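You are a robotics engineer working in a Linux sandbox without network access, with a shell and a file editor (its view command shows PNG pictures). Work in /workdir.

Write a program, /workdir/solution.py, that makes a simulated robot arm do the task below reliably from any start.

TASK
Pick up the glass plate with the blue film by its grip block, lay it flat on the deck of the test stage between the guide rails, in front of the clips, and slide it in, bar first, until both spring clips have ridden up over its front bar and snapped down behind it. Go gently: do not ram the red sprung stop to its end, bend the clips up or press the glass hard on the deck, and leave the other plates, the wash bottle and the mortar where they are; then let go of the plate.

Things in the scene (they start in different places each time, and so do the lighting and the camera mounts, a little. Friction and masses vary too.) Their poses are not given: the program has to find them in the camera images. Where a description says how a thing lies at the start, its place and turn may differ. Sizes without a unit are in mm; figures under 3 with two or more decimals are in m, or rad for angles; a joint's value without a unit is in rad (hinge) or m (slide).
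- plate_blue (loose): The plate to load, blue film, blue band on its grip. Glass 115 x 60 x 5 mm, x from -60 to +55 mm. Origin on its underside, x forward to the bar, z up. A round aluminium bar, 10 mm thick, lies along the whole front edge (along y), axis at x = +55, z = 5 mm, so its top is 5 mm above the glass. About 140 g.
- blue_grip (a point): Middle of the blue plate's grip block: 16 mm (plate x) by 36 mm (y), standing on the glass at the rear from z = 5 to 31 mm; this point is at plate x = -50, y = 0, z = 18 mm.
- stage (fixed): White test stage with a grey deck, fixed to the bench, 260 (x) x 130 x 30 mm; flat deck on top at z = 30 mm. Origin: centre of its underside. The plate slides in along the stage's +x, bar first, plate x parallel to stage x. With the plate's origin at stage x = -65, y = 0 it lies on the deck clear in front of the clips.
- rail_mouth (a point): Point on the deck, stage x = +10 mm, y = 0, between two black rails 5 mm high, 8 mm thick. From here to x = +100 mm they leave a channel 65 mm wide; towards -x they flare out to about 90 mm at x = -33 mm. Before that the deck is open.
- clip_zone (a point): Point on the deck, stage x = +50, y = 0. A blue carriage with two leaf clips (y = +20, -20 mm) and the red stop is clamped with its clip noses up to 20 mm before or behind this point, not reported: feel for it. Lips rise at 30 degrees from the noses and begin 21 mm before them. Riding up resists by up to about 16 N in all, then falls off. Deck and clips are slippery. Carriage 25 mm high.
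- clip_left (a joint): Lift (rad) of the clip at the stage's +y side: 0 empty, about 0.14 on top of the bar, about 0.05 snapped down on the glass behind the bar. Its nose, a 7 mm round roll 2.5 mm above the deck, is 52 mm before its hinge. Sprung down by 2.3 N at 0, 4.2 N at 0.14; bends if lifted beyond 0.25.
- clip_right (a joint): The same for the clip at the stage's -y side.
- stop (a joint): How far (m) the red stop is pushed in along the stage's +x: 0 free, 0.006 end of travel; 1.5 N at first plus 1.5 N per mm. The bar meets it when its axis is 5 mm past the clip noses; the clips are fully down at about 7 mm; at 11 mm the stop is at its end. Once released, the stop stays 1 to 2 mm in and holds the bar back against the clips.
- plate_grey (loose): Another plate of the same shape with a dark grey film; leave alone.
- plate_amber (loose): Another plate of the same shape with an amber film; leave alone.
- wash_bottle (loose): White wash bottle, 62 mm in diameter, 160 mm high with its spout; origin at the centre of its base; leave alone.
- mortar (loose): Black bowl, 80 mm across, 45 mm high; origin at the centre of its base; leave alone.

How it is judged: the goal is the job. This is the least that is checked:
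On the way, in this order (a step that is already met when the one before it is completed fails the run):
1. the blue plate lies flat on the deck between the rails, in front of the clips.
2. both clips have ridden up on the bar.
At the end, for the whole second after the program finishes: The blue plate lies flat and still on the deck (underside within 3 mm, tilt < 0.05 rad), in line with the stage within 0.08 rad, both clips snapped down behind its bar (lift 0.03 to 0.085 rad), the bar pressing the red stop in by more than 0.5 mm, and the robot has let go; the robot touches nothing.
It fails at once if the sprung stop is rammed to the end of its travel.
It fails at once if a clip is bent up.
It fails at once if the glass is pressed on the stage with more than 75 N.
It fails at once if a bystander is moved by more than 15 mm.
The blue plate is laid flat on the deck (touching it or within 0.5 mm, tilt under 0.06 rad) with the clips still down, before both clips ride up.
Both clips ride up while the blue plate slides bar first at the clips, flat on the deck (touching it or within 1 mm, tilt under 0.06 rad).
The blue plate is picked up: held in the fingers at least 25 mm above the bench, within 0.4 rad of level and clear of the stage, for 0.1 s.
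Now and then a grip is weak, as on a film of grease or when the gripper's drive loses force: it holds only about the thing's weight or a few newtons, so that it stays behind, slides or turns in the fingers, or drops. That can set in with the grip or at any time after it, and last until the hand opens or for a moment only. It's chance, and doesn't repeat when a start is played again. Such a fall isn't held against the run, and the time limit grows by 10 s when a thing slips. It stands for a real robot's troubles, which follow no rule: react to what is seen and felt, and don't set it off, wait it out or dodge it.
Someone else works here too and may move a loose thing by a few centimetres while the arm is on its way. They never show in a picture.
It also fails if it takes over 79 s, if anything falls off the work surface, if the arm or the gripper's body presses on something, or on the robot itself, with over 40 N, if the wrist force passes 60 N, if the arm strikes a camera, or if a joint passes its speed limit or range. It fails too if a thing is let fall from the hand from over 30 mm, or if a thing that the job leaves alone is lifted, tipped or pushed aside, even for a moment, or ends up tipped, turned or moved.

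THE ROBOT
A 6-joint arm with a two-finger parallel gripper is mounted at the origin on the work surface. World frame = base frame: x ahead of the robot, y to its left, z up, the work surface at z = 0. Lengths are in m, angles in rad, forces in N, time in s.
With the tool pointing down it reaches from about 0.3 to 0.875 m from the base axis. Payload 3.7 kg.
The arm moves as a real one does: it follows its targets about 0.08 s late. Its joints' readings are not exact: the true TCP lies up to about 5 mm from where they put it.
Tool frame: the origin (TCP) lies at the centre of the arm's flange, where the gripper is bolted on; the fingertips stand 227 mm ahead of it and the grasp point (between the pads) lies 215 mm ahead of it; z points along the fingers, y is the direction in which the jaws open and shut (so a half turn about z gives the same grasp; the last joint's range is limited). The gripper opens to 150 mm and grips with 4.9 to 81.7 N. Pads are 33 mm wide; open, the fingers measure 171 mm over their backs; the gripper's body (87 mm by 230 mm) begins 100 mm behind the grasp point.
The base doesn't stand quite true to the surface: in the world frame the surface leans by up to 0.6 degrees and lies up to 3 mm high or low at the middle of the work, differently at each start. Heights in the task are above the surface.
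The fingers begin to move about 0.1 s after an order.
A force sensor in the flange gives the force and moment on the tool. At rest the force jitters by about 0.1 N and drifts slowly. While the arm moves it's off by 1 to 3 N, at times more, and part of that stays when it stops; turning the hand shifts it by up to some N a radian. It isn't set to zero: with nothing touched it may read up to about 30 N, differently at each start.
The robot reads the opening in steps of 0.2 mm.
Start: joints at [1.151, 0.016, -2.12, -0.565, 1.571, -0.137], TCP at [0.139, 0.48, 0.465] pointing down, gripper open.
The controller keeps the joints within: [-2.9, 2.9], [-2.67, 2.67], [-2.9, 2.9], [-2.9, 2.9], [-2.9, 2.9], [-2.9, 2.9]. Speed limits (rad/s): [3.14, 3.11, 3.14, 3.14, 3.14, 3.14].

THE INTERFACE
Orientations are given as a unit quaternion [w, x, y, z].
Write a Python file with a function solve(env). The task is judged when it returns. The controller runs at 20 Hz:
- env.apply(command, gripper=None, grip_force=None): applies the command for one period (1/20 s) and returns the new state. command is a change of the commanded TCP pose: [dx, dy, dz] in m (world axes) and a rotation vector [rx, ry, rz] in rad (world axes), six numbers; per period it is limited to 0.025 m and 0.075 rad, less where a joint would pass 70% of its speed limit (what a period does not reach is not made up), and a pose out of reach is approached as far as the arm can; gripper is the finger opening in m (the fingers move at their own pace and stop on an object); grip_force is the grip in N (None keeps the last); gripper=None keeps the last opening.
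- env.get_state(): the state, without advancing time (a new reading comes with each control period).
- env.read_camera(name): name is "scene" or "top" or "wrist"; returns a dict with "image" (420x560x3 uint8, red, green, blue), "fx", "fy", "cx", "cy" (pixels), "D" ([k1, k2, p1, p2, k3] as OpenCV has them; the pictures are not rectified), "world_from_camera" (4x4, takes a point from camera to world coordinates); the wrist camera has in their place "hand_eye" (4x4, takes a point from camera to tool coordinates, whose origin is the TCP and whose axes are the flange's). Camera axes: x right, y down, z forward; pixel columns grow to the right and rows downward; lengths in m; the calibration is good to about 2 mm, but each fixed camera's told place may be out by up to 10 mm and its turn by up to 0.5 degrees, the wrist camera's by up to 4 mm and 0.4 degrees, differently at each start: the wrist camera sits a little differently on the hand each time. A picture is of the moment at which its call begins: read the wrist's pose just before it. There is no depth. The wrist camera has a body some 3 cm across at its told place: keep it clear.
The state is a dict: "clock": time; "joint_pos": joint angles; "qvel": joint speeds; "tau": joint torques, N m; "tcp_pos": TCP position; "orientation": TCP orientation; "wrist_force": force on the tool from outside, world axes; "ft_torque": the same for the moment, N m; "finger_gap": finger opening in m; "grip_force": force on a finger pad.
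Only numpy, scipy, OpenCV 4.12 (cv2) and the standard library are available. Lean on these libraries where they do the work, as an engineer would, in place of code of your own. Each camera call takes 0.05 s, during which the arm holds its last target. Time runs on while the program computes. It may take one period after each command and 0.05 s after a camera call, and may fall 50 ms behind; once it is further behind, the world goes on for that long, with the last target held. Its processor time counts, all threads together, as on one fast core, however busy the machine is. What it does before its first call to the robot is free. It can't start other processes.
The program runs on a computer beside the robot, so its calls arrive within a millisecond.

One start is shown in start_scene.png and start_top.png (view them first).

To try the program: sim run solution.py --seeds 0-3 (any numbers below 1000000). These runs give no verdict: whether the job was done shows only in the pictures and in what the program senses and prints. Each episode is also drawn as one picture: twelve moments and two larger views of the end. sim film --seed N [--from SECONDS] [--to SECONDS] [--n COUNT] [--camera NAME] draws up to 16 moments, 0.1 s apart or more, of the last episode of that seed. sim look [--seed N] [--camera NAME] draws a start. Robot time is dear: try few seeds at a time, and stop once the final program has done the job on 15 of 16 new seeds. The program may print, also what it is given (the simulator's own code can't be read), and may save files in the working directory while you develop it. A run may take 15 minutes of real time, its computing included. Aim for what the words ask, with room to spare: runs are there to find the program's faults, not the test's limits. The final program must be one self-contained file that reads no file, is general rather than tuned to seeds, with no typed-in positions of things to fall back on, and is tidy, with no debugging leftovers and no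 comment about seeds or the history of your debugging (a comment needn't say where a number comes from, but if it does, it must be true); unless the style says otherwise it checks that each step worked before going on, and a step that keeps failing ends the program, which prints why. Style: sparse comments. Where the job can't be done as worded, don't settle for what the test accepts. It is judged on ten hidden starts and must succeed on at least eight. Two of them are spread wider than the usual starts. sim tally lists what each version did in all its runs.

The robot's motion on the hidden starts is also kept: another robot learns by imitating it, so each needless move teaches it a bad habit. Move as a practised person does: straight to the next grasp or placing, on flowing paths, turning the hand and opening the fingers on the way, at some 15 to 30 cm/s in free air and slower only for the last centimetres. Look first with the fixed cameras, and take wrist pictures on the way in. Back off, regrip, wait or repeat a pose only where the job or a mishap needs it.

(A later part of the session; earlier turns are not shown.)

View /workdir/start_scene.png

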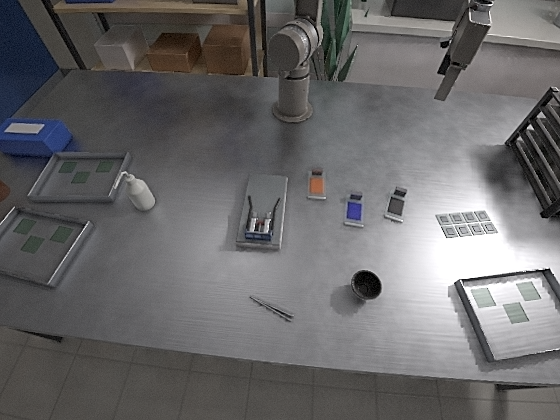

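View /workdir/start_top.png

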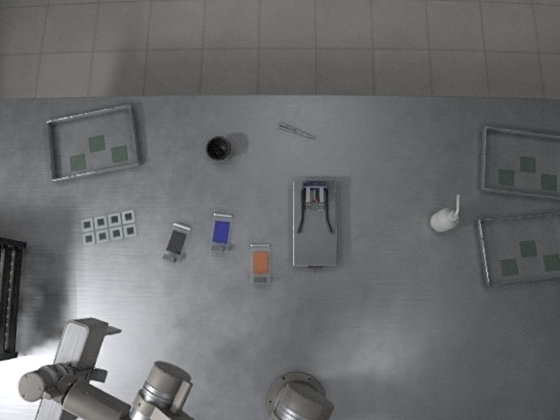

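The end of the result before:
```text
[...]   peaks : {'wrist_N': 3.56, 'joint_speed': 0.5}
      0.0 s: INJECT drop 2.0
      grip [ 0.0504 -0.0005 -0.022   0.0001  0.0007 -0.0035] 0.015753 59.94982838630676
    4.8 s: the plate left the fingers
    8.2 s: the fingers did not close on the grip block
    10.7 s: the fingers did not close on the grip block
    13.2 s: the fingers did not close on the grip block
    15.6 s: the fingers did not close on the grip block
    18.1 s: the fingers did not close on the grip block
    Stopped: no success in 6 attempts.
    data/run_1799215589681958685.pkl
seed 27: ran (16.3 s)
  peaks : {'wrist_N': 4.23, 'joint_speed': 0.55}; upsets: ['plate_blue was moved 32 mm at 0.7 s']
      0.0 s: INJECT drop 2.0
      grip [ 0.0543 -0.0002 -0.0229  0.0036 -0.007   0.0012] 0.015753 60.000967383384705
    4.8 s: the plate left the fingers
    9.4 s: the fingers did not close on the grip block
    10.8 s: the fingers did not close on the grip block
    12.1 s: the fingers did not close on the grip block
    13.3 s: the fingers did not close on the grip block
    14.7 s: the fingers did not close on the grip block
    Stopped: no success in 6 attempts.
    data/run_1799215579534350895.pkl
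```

```bash
cd /workdir; for s in 26 27; do awk "/^seed $s:/,/data/" o.txt | grep -v ' z ' | sed -n '18,40p' | cut -c1-120; done; python3 - <<'E'
import pickle,glob,numpy as np,cv2
np.set_printoptions(precision=4,suppress=True,linewidth=200)
ims=[]
for f,ts in (('data/run_1799215589681958685.pkl',(5.2,6.8,8.2)),('data/run_1799215579534350895.pkl',(5.2,7.5,9.4)),('data/run_1799215556919914182.pkl',(5.2,5.5,5.8))):
    log,shots=pickle.load(open(f,'rb'))
    for t in ts:
        s=min([s for s in shots if s[0]=='wrist'],key=lambda s:abs(s[1]['clock']-t)); ims.append(s[2]['image'][:345,:,::-1])
cv2.imwrite('a.png',np.vstack([np.hstack(ims[i:i+3]) for i in range(0,9,3)]))
for f,a,b in (('data/run_1799215556919914182.pkl',4.7,6.1),('data/run_1799215541848445507.pkl',7.8,9.7)):
  log,shots=pickle.load(open(f,'rb')); print()
  for c,g,s in log:
    if a<s['clock']<b: print(round(s['clock'],2),((s['tcp_pos']-[0,0,.215])*1e3).round(1),s['wrist_force'].round(1),round(s['finger_gap']*1e3,1),round(s['grip_force']))
E
```

View /workdir/a.png

```text
      hand 3.7 [ 0.  -0.1 -0.1 12.1 -3.6  2.7]
      hand 3.9 [-0.  -0.  -0.  11.6  0.9  1.9]
      hand 4.1 [-0.  -0.  -0.1  9.7 -6.8  3.1]
      hand 4.3 [ 0.  -0.1 -0.2 10.8 -4.4  3.6]
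      hand 4.5 [  0.2  -0.4  -7.4  19.7 -13.4   5.9]
    4.8 s: the plate left the fingers
      plate 5.4 [ 0.3241  0.0883 -0.0026  0.      0.     -0.1522]
      plate 5.6 [ 0.3227  0.0894 -0.0045  0.      0.     -0.1525]
      plate 5.8 [ 0.3212  0.0892 -0.0081  0.      0.     -0.1511]
      plate 6.0 [ 0.3217  0.0884 -0.005   0.      0.     -0.1509]
      plate 6.2 [ 0.322   0.0871 -0.004   0.      0.     -0.1499]
      plate 6.35 [ 0.3233  0.0865 -0.0051  0.      0.     -0.1491]
      plate 6.5 [ 0.3228  0.0866 -0.0043  0.      0.     -0.1483]
      plate 6.65 [ 0.3228  0.0863 -0.004   0.      0.     -0.1491]
      plate 6.8 [ 0.3228  0.0866 -0.0035  0.      0.     -0.1511]
      plate 6.95 [ 0.3227  0.0865 -0.0038  0.      0.     -0.1488]
      plate 7.1 [ 0.3228  0.0866 -0.0035  0.      0.     -0.1482]
      plate 7.25 [ 0.3228  0.0867 -0.0034  0.      0.     -0.1494]
      plate 7.4 [ 0.3228  0.0865 -0.0036  0.      0.     -0.1492]
      plate 7.55 [ 0.3227  0.0865 -0.0033  0.      0.     -0.1438]
    8.2 s: the fingers did not close on the grip block
      plate 8.85 [ 0.3219  0.0863 -0.0031  0.      0.     -0.1469]
    10.7 s: the fingers did not close on the grip block
      hand 3.65 [ 0.  -0.1 -0.3  3.7 -6.6 -0.5]
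      hand 3.85 [ 0.  -0.  -0.1  3.3 -5.7 -1.1]
      hand 4.05 [ 0.2 -0.1 -0.4 -1.   0.7 -4.1]
      hand 4.25 [  0.1  -0.1  -0.4  -1.4 -15.6   0.6]
      hand 4.45 [ 0.3  0.8 -8.4  7.   2.9 -0.8]
    4.8 s: the plate left the fingers
      plate 6.85 [ 0.4144  0.2367  0.0103 -0.0131  0.1509 -0.0856]
      plate 7.05 [ 0.4143  0.2359  0.01   -0.0078  0.1467 -0.0829]
      plate 7.25 [ 0.4146  0.2348  0.0063  0.      0.     -0.0787]
      plate 7.45 [ 0.4143  0.2343  0.0104  0.0075  0.1458 -0.0794]
      plate 7.65 [ 0.4145  0.2341  0.0109  0.0048  0.1541 -0.083 ]
      plate 7.8 [ 0.4142  0.2342  0.0112  0.0088  0.156  -0.0823]
      plate 7.95 [ 0.4141  0.2342  0.0113  0.0158  0.1452 -0.0823]
      plate 8.1 [ 0.4141  0.234   0.0109  0.0103  0.1463 -0.0805]
      plate 8.25 [ 0.4141  0.234   0.011   0.0023  0.1496 -0.0807]
      plate 8.4 [ 0.4141  0.234   0.0112  0.012   0.1514 -0.0809]
    9.4 s: the fingers did not close on the grip block
      plate 10.05 [ 0.4141  0.234   0.0116  0.0091  0.1531 -0.0828]
    10.8 s: the fingers did not close on the grip block
      plate 11.35 [ 0.4141  0.2339  0.0114  0.0096  0.1528 -0.0817]
    12.1 s: the fingers did not close on the grip block
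      plate 12.65 [ 0.4141  0.2339  0.0112  0.0059  0.155  -0.0834]
    13.3 s: the fingers did not close on the grip block

4.75 [477.5  68.5  88.2] [-0.9  0.   2.8] 15.8 60
4.8 [477.7  64.3  90.9] [-0.9  1.8  1.7] 15.8 60
4.9 [478.3  48.9  92.5] [-1.2  1.2  0. ] 15.8 60
4.95 [478.5  38.8  92. ] [-0.2  2.6  1.9] 15.8 60
5.05 [478.7  12.4  91. ] [-1.2  0.6  1.2] 15.9 17
5.1 [478.9   0.2  91.1] [-0.9  1.2  1.6] 15.9 16
5.2 [478.8 -24.5  91.1] [-0.8 -1.4  0.5] 15.9 16
5.25 [478.9 -32.5  91.2] [-1.  -0.9  0.5] 15.9 16
5.35 [479.2 -44.6  91.4] [ 0.4 -2.2  0.6] 15.9 16
5.4 [479.3 -47.1  91. ] [-0.7 -1.6  0.8] 15.9 16
5.5 [479.9 -51.4  88.5] [-1.8 -0.4  1.6] 21.1 0
5.55 [480.5 -53.3  86.4] [-1.5 -1.   2.7] 21.6 0
5.65 [480.8 -55.7  77.5] [-1.  -1.2  1.9] 21.9 0
5.7 [480.7 -56.   73.6] [-1.  -1.4  2. ] 21.9 0
5.8 [481.5 -56.3  67.5] [-9.   0.2 48.5] 14.9 60
5.85 [482.2 -56.5  67.4] [-12.2   0.9  55.9] 14.9 60
5.95 [481.4 -56.2  68.2] [-0.2 -2.   4.9] 14.7 60
6.0 [480.5 -56.   70.6] [-0.8 -2.   1.5] 14.7 60
6.05 [480.2 -55.9  74.2] [-1.1 -1.4  2.2] 18.6 0

7.85 [542.7 -76.5  48.1] [-13.5   2.1  11. ] 15.9 49
7.9 [543.7 -76.7  48.1] [-14.1   2.7  11.6] 15.9 49
7.95 [544.8 -77.   48.1] [-15.2   3.3  11.2] 16.1 11
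8.0 [545.8 -77.2  48.1] [-15.5   3.3  11.1] 16.1 11
8.05 [546.3 -77.3  48.1] [-14.9   2.8  10.5] 16.1 11
8.1 [546.3 -77.3  48.1] [-9.9  1.5  7.3] 16.1 9
8.15 [546.  -77.3  48.1] [-4.5 -0.1  3. ] 16.1 7
8.2 [544.8 -77.   48.1] [-3.3 -0.2  4.2] 16.1 8
8.25 [542.9 -76.4  48.1] [-3.2 -0.1  6. ] 16.1 8
8.3 [540.6 -75.8  48.1] [-3.7 -0.   6.4] 16.1 8
8.35 [538.7 -75.3  48.1] [-3.5 -0.3  5.6] 16.1 8
8.4 [537.5 -75.   48.2] [-3.4 -0.4  5.3] 16.1 8
8.45 [536.9 -74.8  48.2] [-3.3 -0.4  4.8] 16.1 8
8.5 [536.8 -74.8  48.2] [-3.8 -0.4  5.2] 15.8 62
8.55 [536.8 -74.8  48.2] [-3.5 -0.4  5.2] 15.8 62
8.6 [536.8 -74.8  48.1] [-7.3  0.1  8. ] 19.6 6
8.65 [536.6 -74.7  48. ] [-14.2   2.3  14.7] 26.7 8
8.7 [536.4 -74.7  48. ] [-17.5   2.9  18.4] 34.9 10
8.75 [536.1 -74.6  48. ] [-20.5   3.6  20.5] 41.8 11
8.85 [535.9 -74.5  48. ] [-15.9   2.3  13.3] 45.3 8
8.9 [535.9 -74.5  48.1] [-5.  -0.2  1.8] 45.7 2
8.95 [535.8 -74.4  48.3] [-4.7 -0.9 -1.4] 45.8 0
9.0 [535.7 -74.3  48.8] [-4.6 -0.8 -1.9] 46.0 0
9.05 [535.7 -74.3  49.2] [-5.2 -0.6 -1.4] 46.0 0
9.1 [535.7 -74.3  49.4] [-4.7 -0.8 -1.4] 46.0 0
9.2 [535.8 -74.3  49.6] [-5.  -0.5 -1.3] 46.0 0
9.25 [535.8 -74.3  49.7] [-4.8 -0.7 -1.4] 46.0 0
9.3 [535.8 -74.3  49.8] [-5.  -0.8 -1.5] 46.0 0
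9.4 [535.9 -74.3  50. ] [-5.1 -0.7 -1.5] 46.0 0
9.45 [536.1 -74.3  50.1] [-5.1 -1.  -1.2] 46.0 0
9.5 [536.6 -74.2  50.4] [-5.3 -0.9 -1.6] 46.0 0
9.55 [537.4 -74.   50.8] [-4.7 -0.6 -1.1] 46.0 0
9.6 [538.2 -73.9  51.4] [-4.8 -0.9 -1.3] 46.0 0
9.65 [538.6 -73.8  51.7] [-4.3 -1.  -1.2] 46.0 0
```

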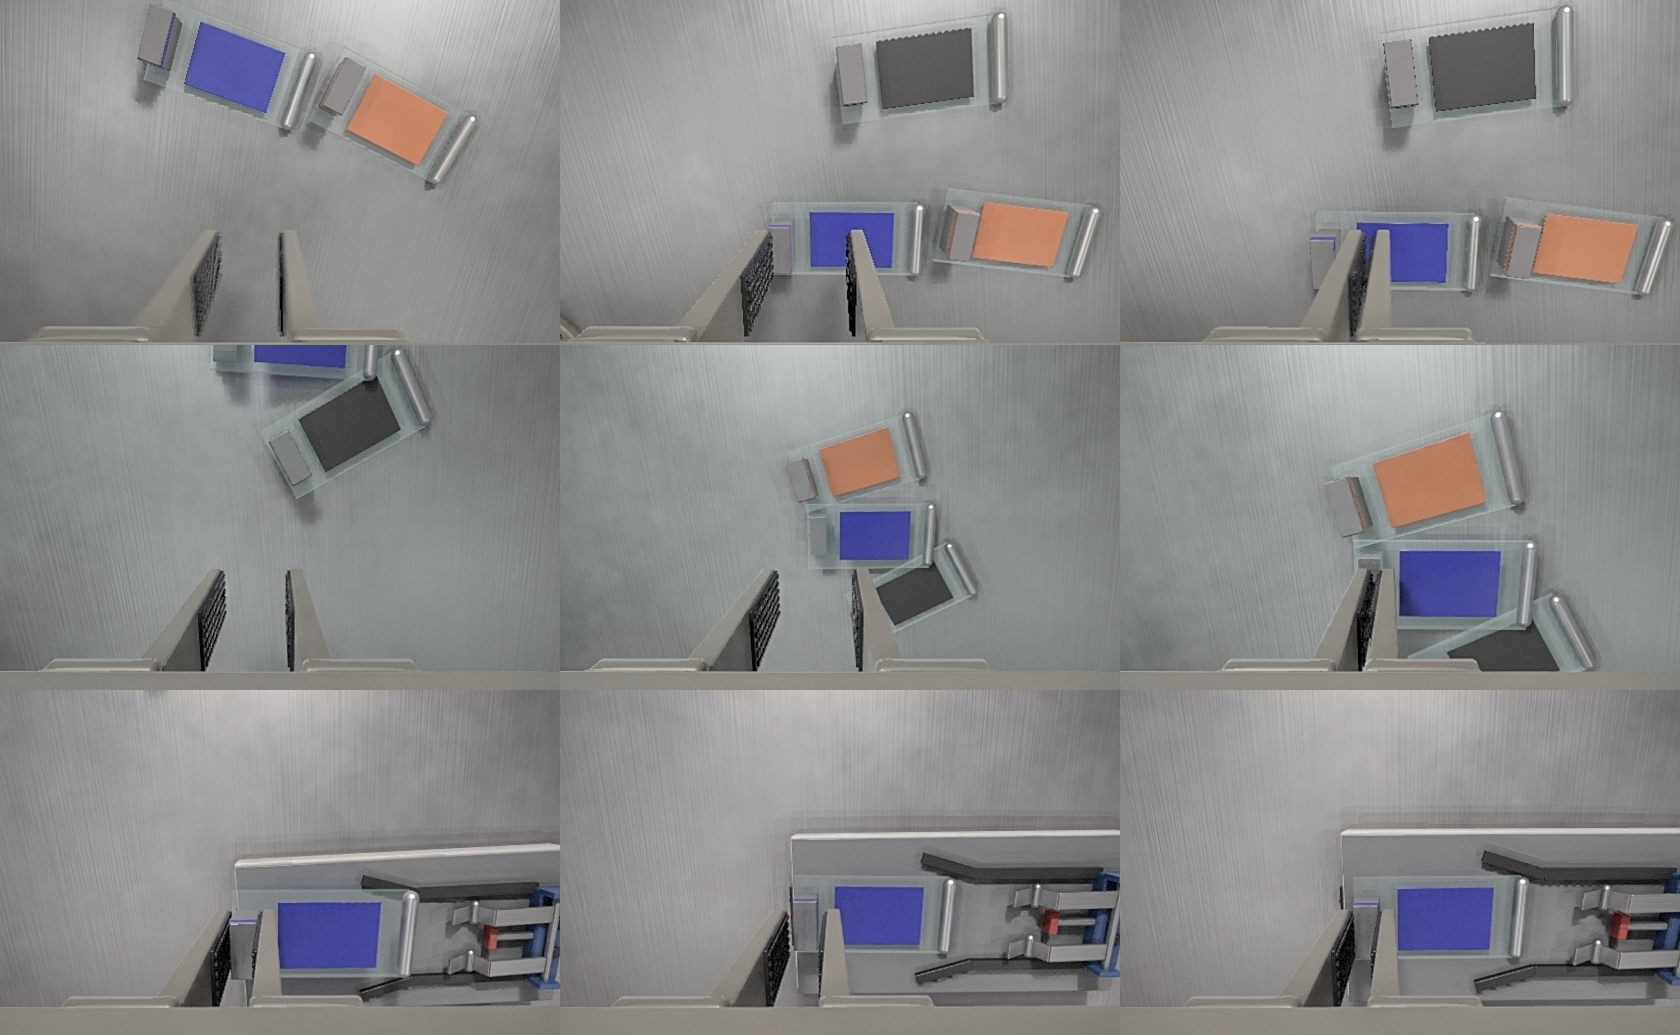

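```bash
cd /workdir; python3 - <<'E'
import pickle,glob,numpy as np
np.set_printoptions(precision=1,suppress=True,linewidth=200)
for f in ('data/run_1799215589681958685.pkl','data/run_1799215579534350895.pkl'):
  log,shots=pickle.load(open(f,'rb')); p=shots[0][1]['tcp_pos'].copy(); print()
  for i,(c,g,s) in enumerate(log):
    p+=c[:3]
    if i%4==0 and s['clock']<9.5: print(round(s['clock'],2),p*1e3,(s['tcp_pos']-p)*1e3,round(np.hypot(*s['tcp_pos'][:2])*1e3),s['joint_pos'].round(2).tolist(),np.abs(s['qvel']).max().round(2))
E
```

```text

0.1 [139.6 480.1 465.1] [-0.1  0.1  0. ] 500 [1.15, 0.02, -2.12, -0.56, 1.57, -0.14] 0.0
0.3 [149.9 474.8 463.9] [-6.6  3.9  1.3] 500 [1.14, 0.02, -2.12, -0.56, 1.57, -0.16] 0.31
0.5 [184.  457.1 443.6] [-15.9   8.4  13. ] 495 [1.09, 0.02, -2.15, -0.61, 1.57, -0.28] 0.86
0.7 [233.8 431.3 412.1] [-22.7  11.8  16.1] 491 [0.99, 0.06, -2.22, -0.71, 1.57, -0.48] 1.18
1.0 [296.8 395.2 368.1] [-16.9   9.6  12.2] 492 [0.83, 0.17, -2.29, -0.89, 1.57, -0.79] 0.7
1.25 [354.  365.7 327.9] [-14.3   7.3  12.8] 504 [0.7, 0.3, -2.31, -1.04, 1.57, -1.07] 1.05
1.5 [368.9 358.5 291.1] [ 0.3 -0.  14.6] 515 [0.64, 0.42, -2.32, -1.17, 1.57, -1.19] 0.56
1.8 [368.  359.6 255.6] [ 1.3 -1.  11.1] 515 [0.64, 0.54, -2.34, -1.31, 1.57, -1.19] 0.5
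2.1 [367.  360.2 235. ] [ 1.  -0.4  6.6] 515 [0.64, 0.62, -2.35, -1.4, 1.57, -1.19] 0.3
2.3 [366.9 360.4 232. ] [ 0.1 -0.2 -0.2] 514 [0.64, 0.65, -2.35, -1.43, 1.57, -1.19] 0.03
2.5 [366.9 360.4 232. ] [ 0. -0.  0.] 514 [0.64, 0.65, -2.35, -1.43, 1.57, -1.19] 0.0
2.7 [366.9 360.4 232. ] [-0.  -0.   0.2] 514 [0.64, 0.65, -2.35, -1.43, 1.57, -1.19] 0.0
3.0 [366.9 360.4 250.5] [ -0.4  -0.3 -10.4] 514 [0.64, 0.62, -2.35, -1.4, 1.57, -1.19] 0.27
3.25 [366.9 360.  289.1] [ -0.3   0.1 -11.2] 514 [0.64, 0.5, -2.34, -1.27, 1.57, -1.19] 0.65
3.5 [366.7 333.1 300.2] [-0.1 16.7  2. ] 507 [0.63, 0.42, -2.35, -1.2, 1.57, -1.2] 0.29
3.8 [366.2 263.9 300.2] [-0.6 20.6 -1.4] 463 [0.51, 0.37, -2.47, -1.27, 1.57, -1.3] 0.39
4.05 [365.6 196.4 300.2] [-0.3 22.  -0.8] 426 [0.38, 0.33, -2.59, -1.34, 1.57, -1.43] 0.65
4.3 [365.  122.2 300.2] [-0.  27.9 -0.5] 395 [0.22, 0.3, -2.68, -1.4, 1.57, -1.58] 0.79
4.6 [364.5  47.9 300.2] [-0.4 20.9 -0.6] 371 [0.0, 0.27, -2.75, -1.45, 1.57, -1.77] 0.56
4.85 [363.9 -18.3 300.2] [-0.3 21.1 -0.5] 364 [-0.18, 0.27, -2.77, -1.46, 1.57, -1.94] 0.81
5.05 [363.9 -26.3 300.2] [-0.9 -0.9 -0.2] 364 [-0.26, 0.27, -2.77, -1.46, 1.57, -2.01] 0.04
5.3 [362.9 -24.9 300.2] [ 0.7 -0.8  0.1] 364 [-0.26, 0.27, -2.77, -1.46, 1.57, -2.02] 0.03
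5.55 [344.4   0.5 300.1] [  9.4 -12.2   0.6] 354 [-0.23, 0.26, -2.8, -1.49, 1.57, -1.94] 0.78
5.8 [303.6  55.7 298.5] [ 17.5 -21.3   1.5] 323 [-0.11, 0.25, -2.89, -1.56, 1.57, -1.69] 1.35
6.1 [274.6  92.9 294.9] [22.1 -2.3 14. ] 310 [0.07, 0.14, -2.9, -1.45, 1.57, -1.38] 0.43
6.35 [272.2  95.9 274.6] [22.6  5.9 32.4] 312 [0.11, 0.16, -2.9, -1.47, 1.57, -1.31] 0.82
6.65 [273.2  94.9 261.1] [32.7  8.9 25.3] 323 [0.11, 0.32, -2.9, -1.61, 1.57, -1.31] 0.3
6.95 [273.2  94.6 251.5] [36.8  9.6 28.3] 327 [0.11, 0.38, -2.9, -1.67, 1.57, -1.31] 0.27
7.25 [273.2  94.2 241.1] [40.7 11.  29.7] 331 [0.12, 0.45, -2.9, -1.74, 1.57, -1.3] 0.3
7.55 [273.4  94.  234.5] [43.6 12.  27.6] 334 [0.12, 0.52, -2.9, -1.8, 1.57, -1.3] 0.14
7.8 [273.2  93.7 234.7] [44.2 12.3 27. ] 335 [0.12, 0.53, -2.9, -1.81, 1.57, -1.31] 0.03
8.0 [273.2  93.7 234.7] [43.9 12.3 27.5] 334 [0.12, 0.52, -2.9, -1.81, 1.57, -1.31] 0.01
8.2 [273.2  93.7 234.7] [43.9 12.1 27.3] 334 [0.12, 0.52, -2.9, -1.81, 1.57, -1.31] 0.0
8.45 [273.2  93.7 234.7] [43.9 12.  27.3] 334 [0.12, 0.52, -2.9, -1.81, 1.57, -1.31] 0.0
8.65 [273.2  93.7 234.7] [43.9 12.  27.3] 334 [0.12, 0.52, -2.9, -1.81, 1.57, -1.31] 0.0
8.95 [273.2  93.7 260.4] [43.1 11.8 12.5] 333 [0.12, 0.4, -2.88, -1.67, 1.57, -1.31] 0.95
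9.15 [273.1  93.7 269.7] [44.  11.8 29.5] 334 [0.12, 0.21, -2.84, -1.46, 1.57, -1.31] 0.26
9.35 [272.9  93.7 262.7] [43.8 11.8 27.6] 334 [0.12, 0.26, -2.85, -1.5, 1.57, -1.31] 0.36

0.1 [139.5 479.9 464.8] [-0.1  0.   0.1] 500 [1.15, 0.02, -2.12, -0.56, 1.57, -0.14] 0.0
0.3 [150.9 477.4 462.4] [-7.5  1.4  2.6] 500 [1.14, 0.02, -2.12, -0.57, 1.57, -0.15] 0.23
0.5 [188.3 469.2 439.7] [-17.4   4.   14.2] 503 [1.09, 0.04, -2.14, -0.62, 1.57, -0.24] 0.64
0.75 [248.7 456.2 404.6] [-18.4   3.7  12. ] 514 [0.97, 0.13, -2.18, -0.74, 1.57, -0.42] 0.49
1.0 [301.3 449.5 368.3] [-16.6   1.6  12.7] 533 [0.88, 0.25, -2.18, -0.86, 1.57, -0.61] 0.82
1.25 [332.4 453.  329. ] [-10.6  -0.4  16.3] 555 [0.83, 0.37, -2.16, -0.96, 1.57, -0.73] 0.52
1.55 [342.5 450.9 290.2] [ 0.7 -0.  12.2] 567 [0.8, 0.49, -2.16, -1.08, 1.57, -0.79] 0.33
1.85 [342.4 450.9 256.2] [ 0.7 -0.2  6.6] 566 [0.8, 0.6, -2.18, -1.21, 1.57, -0.79] 0.2
2.1 [342.2 451.  238.9] [ 0.8 -0.   6.4] 567 [0.8, 0.65, -2.19, -1.27, 1.57, -0.79] 0.21
2.3 [342.2 451.  237.1] [ 0.2 -0.   0. ] 566 [0.8, 0.67, -2.19, -1.29, 1.57, -0.79] 0.02
2.5 [342.2 451.  237.1] [0.1 0.1 0.2] 566 [0.8, 0.67, -2.19, -1.29, 1.57, -0.79] 0.0
2.75 [342.2 451.  237.7] [ 0.   0.2 -0.2] 566 [0.8, 0.67, -2.19, -1.29, 1.57, -0.79] 0.01
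3.0 [342.2 451.  263.5] [ -0.4  -0.3 -13.2] 566 [0.8, 0.63, -2.19, -1.24, 1.57, -0.79] 0.46
3.25 [342.4 448.2 301.5] [ -0.6   2.5 -10.7] 566 [0.8, 0.52, -2.17, -1.12, 1.57, -0.79] 0.47
3.55 [345.6 407.5 305.3] [-1.9 17.1  0.2] 546 [0.76, 0.46, -2.22, -1.11, 1.57, -0.82] 0.33
3.8 [350.8 341.4 305.3] [-2.1 22.4 -0.5] 504 [0.67, 0.4, -2.35, -1.18, 1.57, -0.9] 0.52
4.05 [356.7 267.3 305.3] [-2.2 28.1 -0. ] 461 [0.55, 0.35, -2.48, -1.25, 1.57, -1.02] 0.61
4.35 [362.5 193.3 305.3] [-2.2 20.8 -0.5] 419 [0.37, 0.3, -2.6, -1.32, 1.57, -1.17] 0.47
4.6 [367.8 126.  305.3] [-1.9 22.4  0.1] 395 [0.21, 0.27, -2.67, -1.36, 1.57, -1.32] 0.76
4.85 [372.5  66.7 305.3] [-1.3 14.8  0.2] 380 [0.04, 0.25, -2.71, -1.39, 1.57, -1.48] 0.66
5.05 [372.6  65.5 305.3] [-0.1 -0.7  0.3] 378 [-0.01, 0.25, -2.72, -1.39, 1.57, -1.52] 0.02
5.3 [372.6  65.5 315.8] [-0.4  0.6 -8.4] 378 [-0.01, 0.23, -2.71, -1.37, 1.57, -1.52] 0.53
5.5 [372.6  65.5 334.8] [-0.   0.6 -3. ] 378 [-0.01, 0.11, -2.68, -1.22, 1.57, -1.52] 0.51
5.75 [372.6  65.5 338. ] [-0.2  0.7 -2.1] 378 [-0.01, 0.09, -2.67, -1.19, 1.57, -1.52] 0.14
5.95 [372.6  65.5 371.2] [ -0.4   0.7 -21.3] 378 [-0.01, 0.01, -2.63, -1.06, 1.57, -1.52] 1.18
6.15 [372.6  65.5 419.1] [  0.2   0.7 -17.6] 379 [-0.01, -0.17, -2.53, -0.79, 1.57, -1.52] 1.21
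6.35 [372.6  65.5 434.9] [ 0.2  0.7 -0.4] 379 [-0.01, -0.25, -2.46, -0.64, 1.57, -1.52] 0.27
6.6 [373.   67.2 435. ] [-0.3 -1.1 -0.2] 379 [-0.01, -0.25, -2.45, -0.63, 1.57, -1.52] 0.02
6.8 [377.5  88.4 432.3] [ -2.5 -11.5   2.2] 383 [0.02, -0.24, -2.44, -0.61, 1.57, -1.48] 0.34
7.05 [389.1 154.1 398.2] [ -3.9 -27.4  16.4] 406 [0.15, -0.14, -2.42, -0.65, 1.58, -1.35] 0.74
7.35 [398.2 215.9 357.7] [ -0.6 -14.8  10.8] 445 [0.31, 0.05, -2.38, -0.75, 1.61, -1.19] 0.49
7.6 [374.6 237.  317. ] [ 5.3 -4.2 16.3] 446 [0.39, 0.19, -2.47, -1.04, 1.59, -1.1] 1.16
7.9 [404.8 232.9 289.5] [ 7.6 -1.9 12.7] 473 [0.36, 0.28, -2.39, -0.96, 1.65, -1.14] 0.21
8.2 [401.2 231.2 278.8] [ 7.3 -2.4  9.1] 468 [0.36, 0.32, -2.42, -1.03, 1.65, -1.14] 0.2
8.5 [401.5 233.8 268.2] [ 6.3 -3.9  8.5] 468 [0.36, 0.36, -2.43, -1.06, 1.65, -1.14] 0.09
8.7 [401.1 232.1 261.5] [ 7.1 -2.3  9.5] 468 [0.36, 0.38, -2.43, -1.09, 1.65, -1.14] 0.15
8.9 [400.5 232.2 255.1] [ 6.9 -3.   8.6] 467 [0.36, 0.4, -2.44, -1.12, 1.65, -1.14] 0.13
9.1 [400.4 232.3 254. ] [ 6.7 -3.1  6.1] 467 [0.36, 0.41, -2.44, -1.13, 1.65, -1.14] 0.01
9.3 [400.4 232.3 254. ] [ 6.8 -3.1  6.2] 467 [0.36, 0.41, -2.44, -1.13, 1.65, -1.14] 0.0
```

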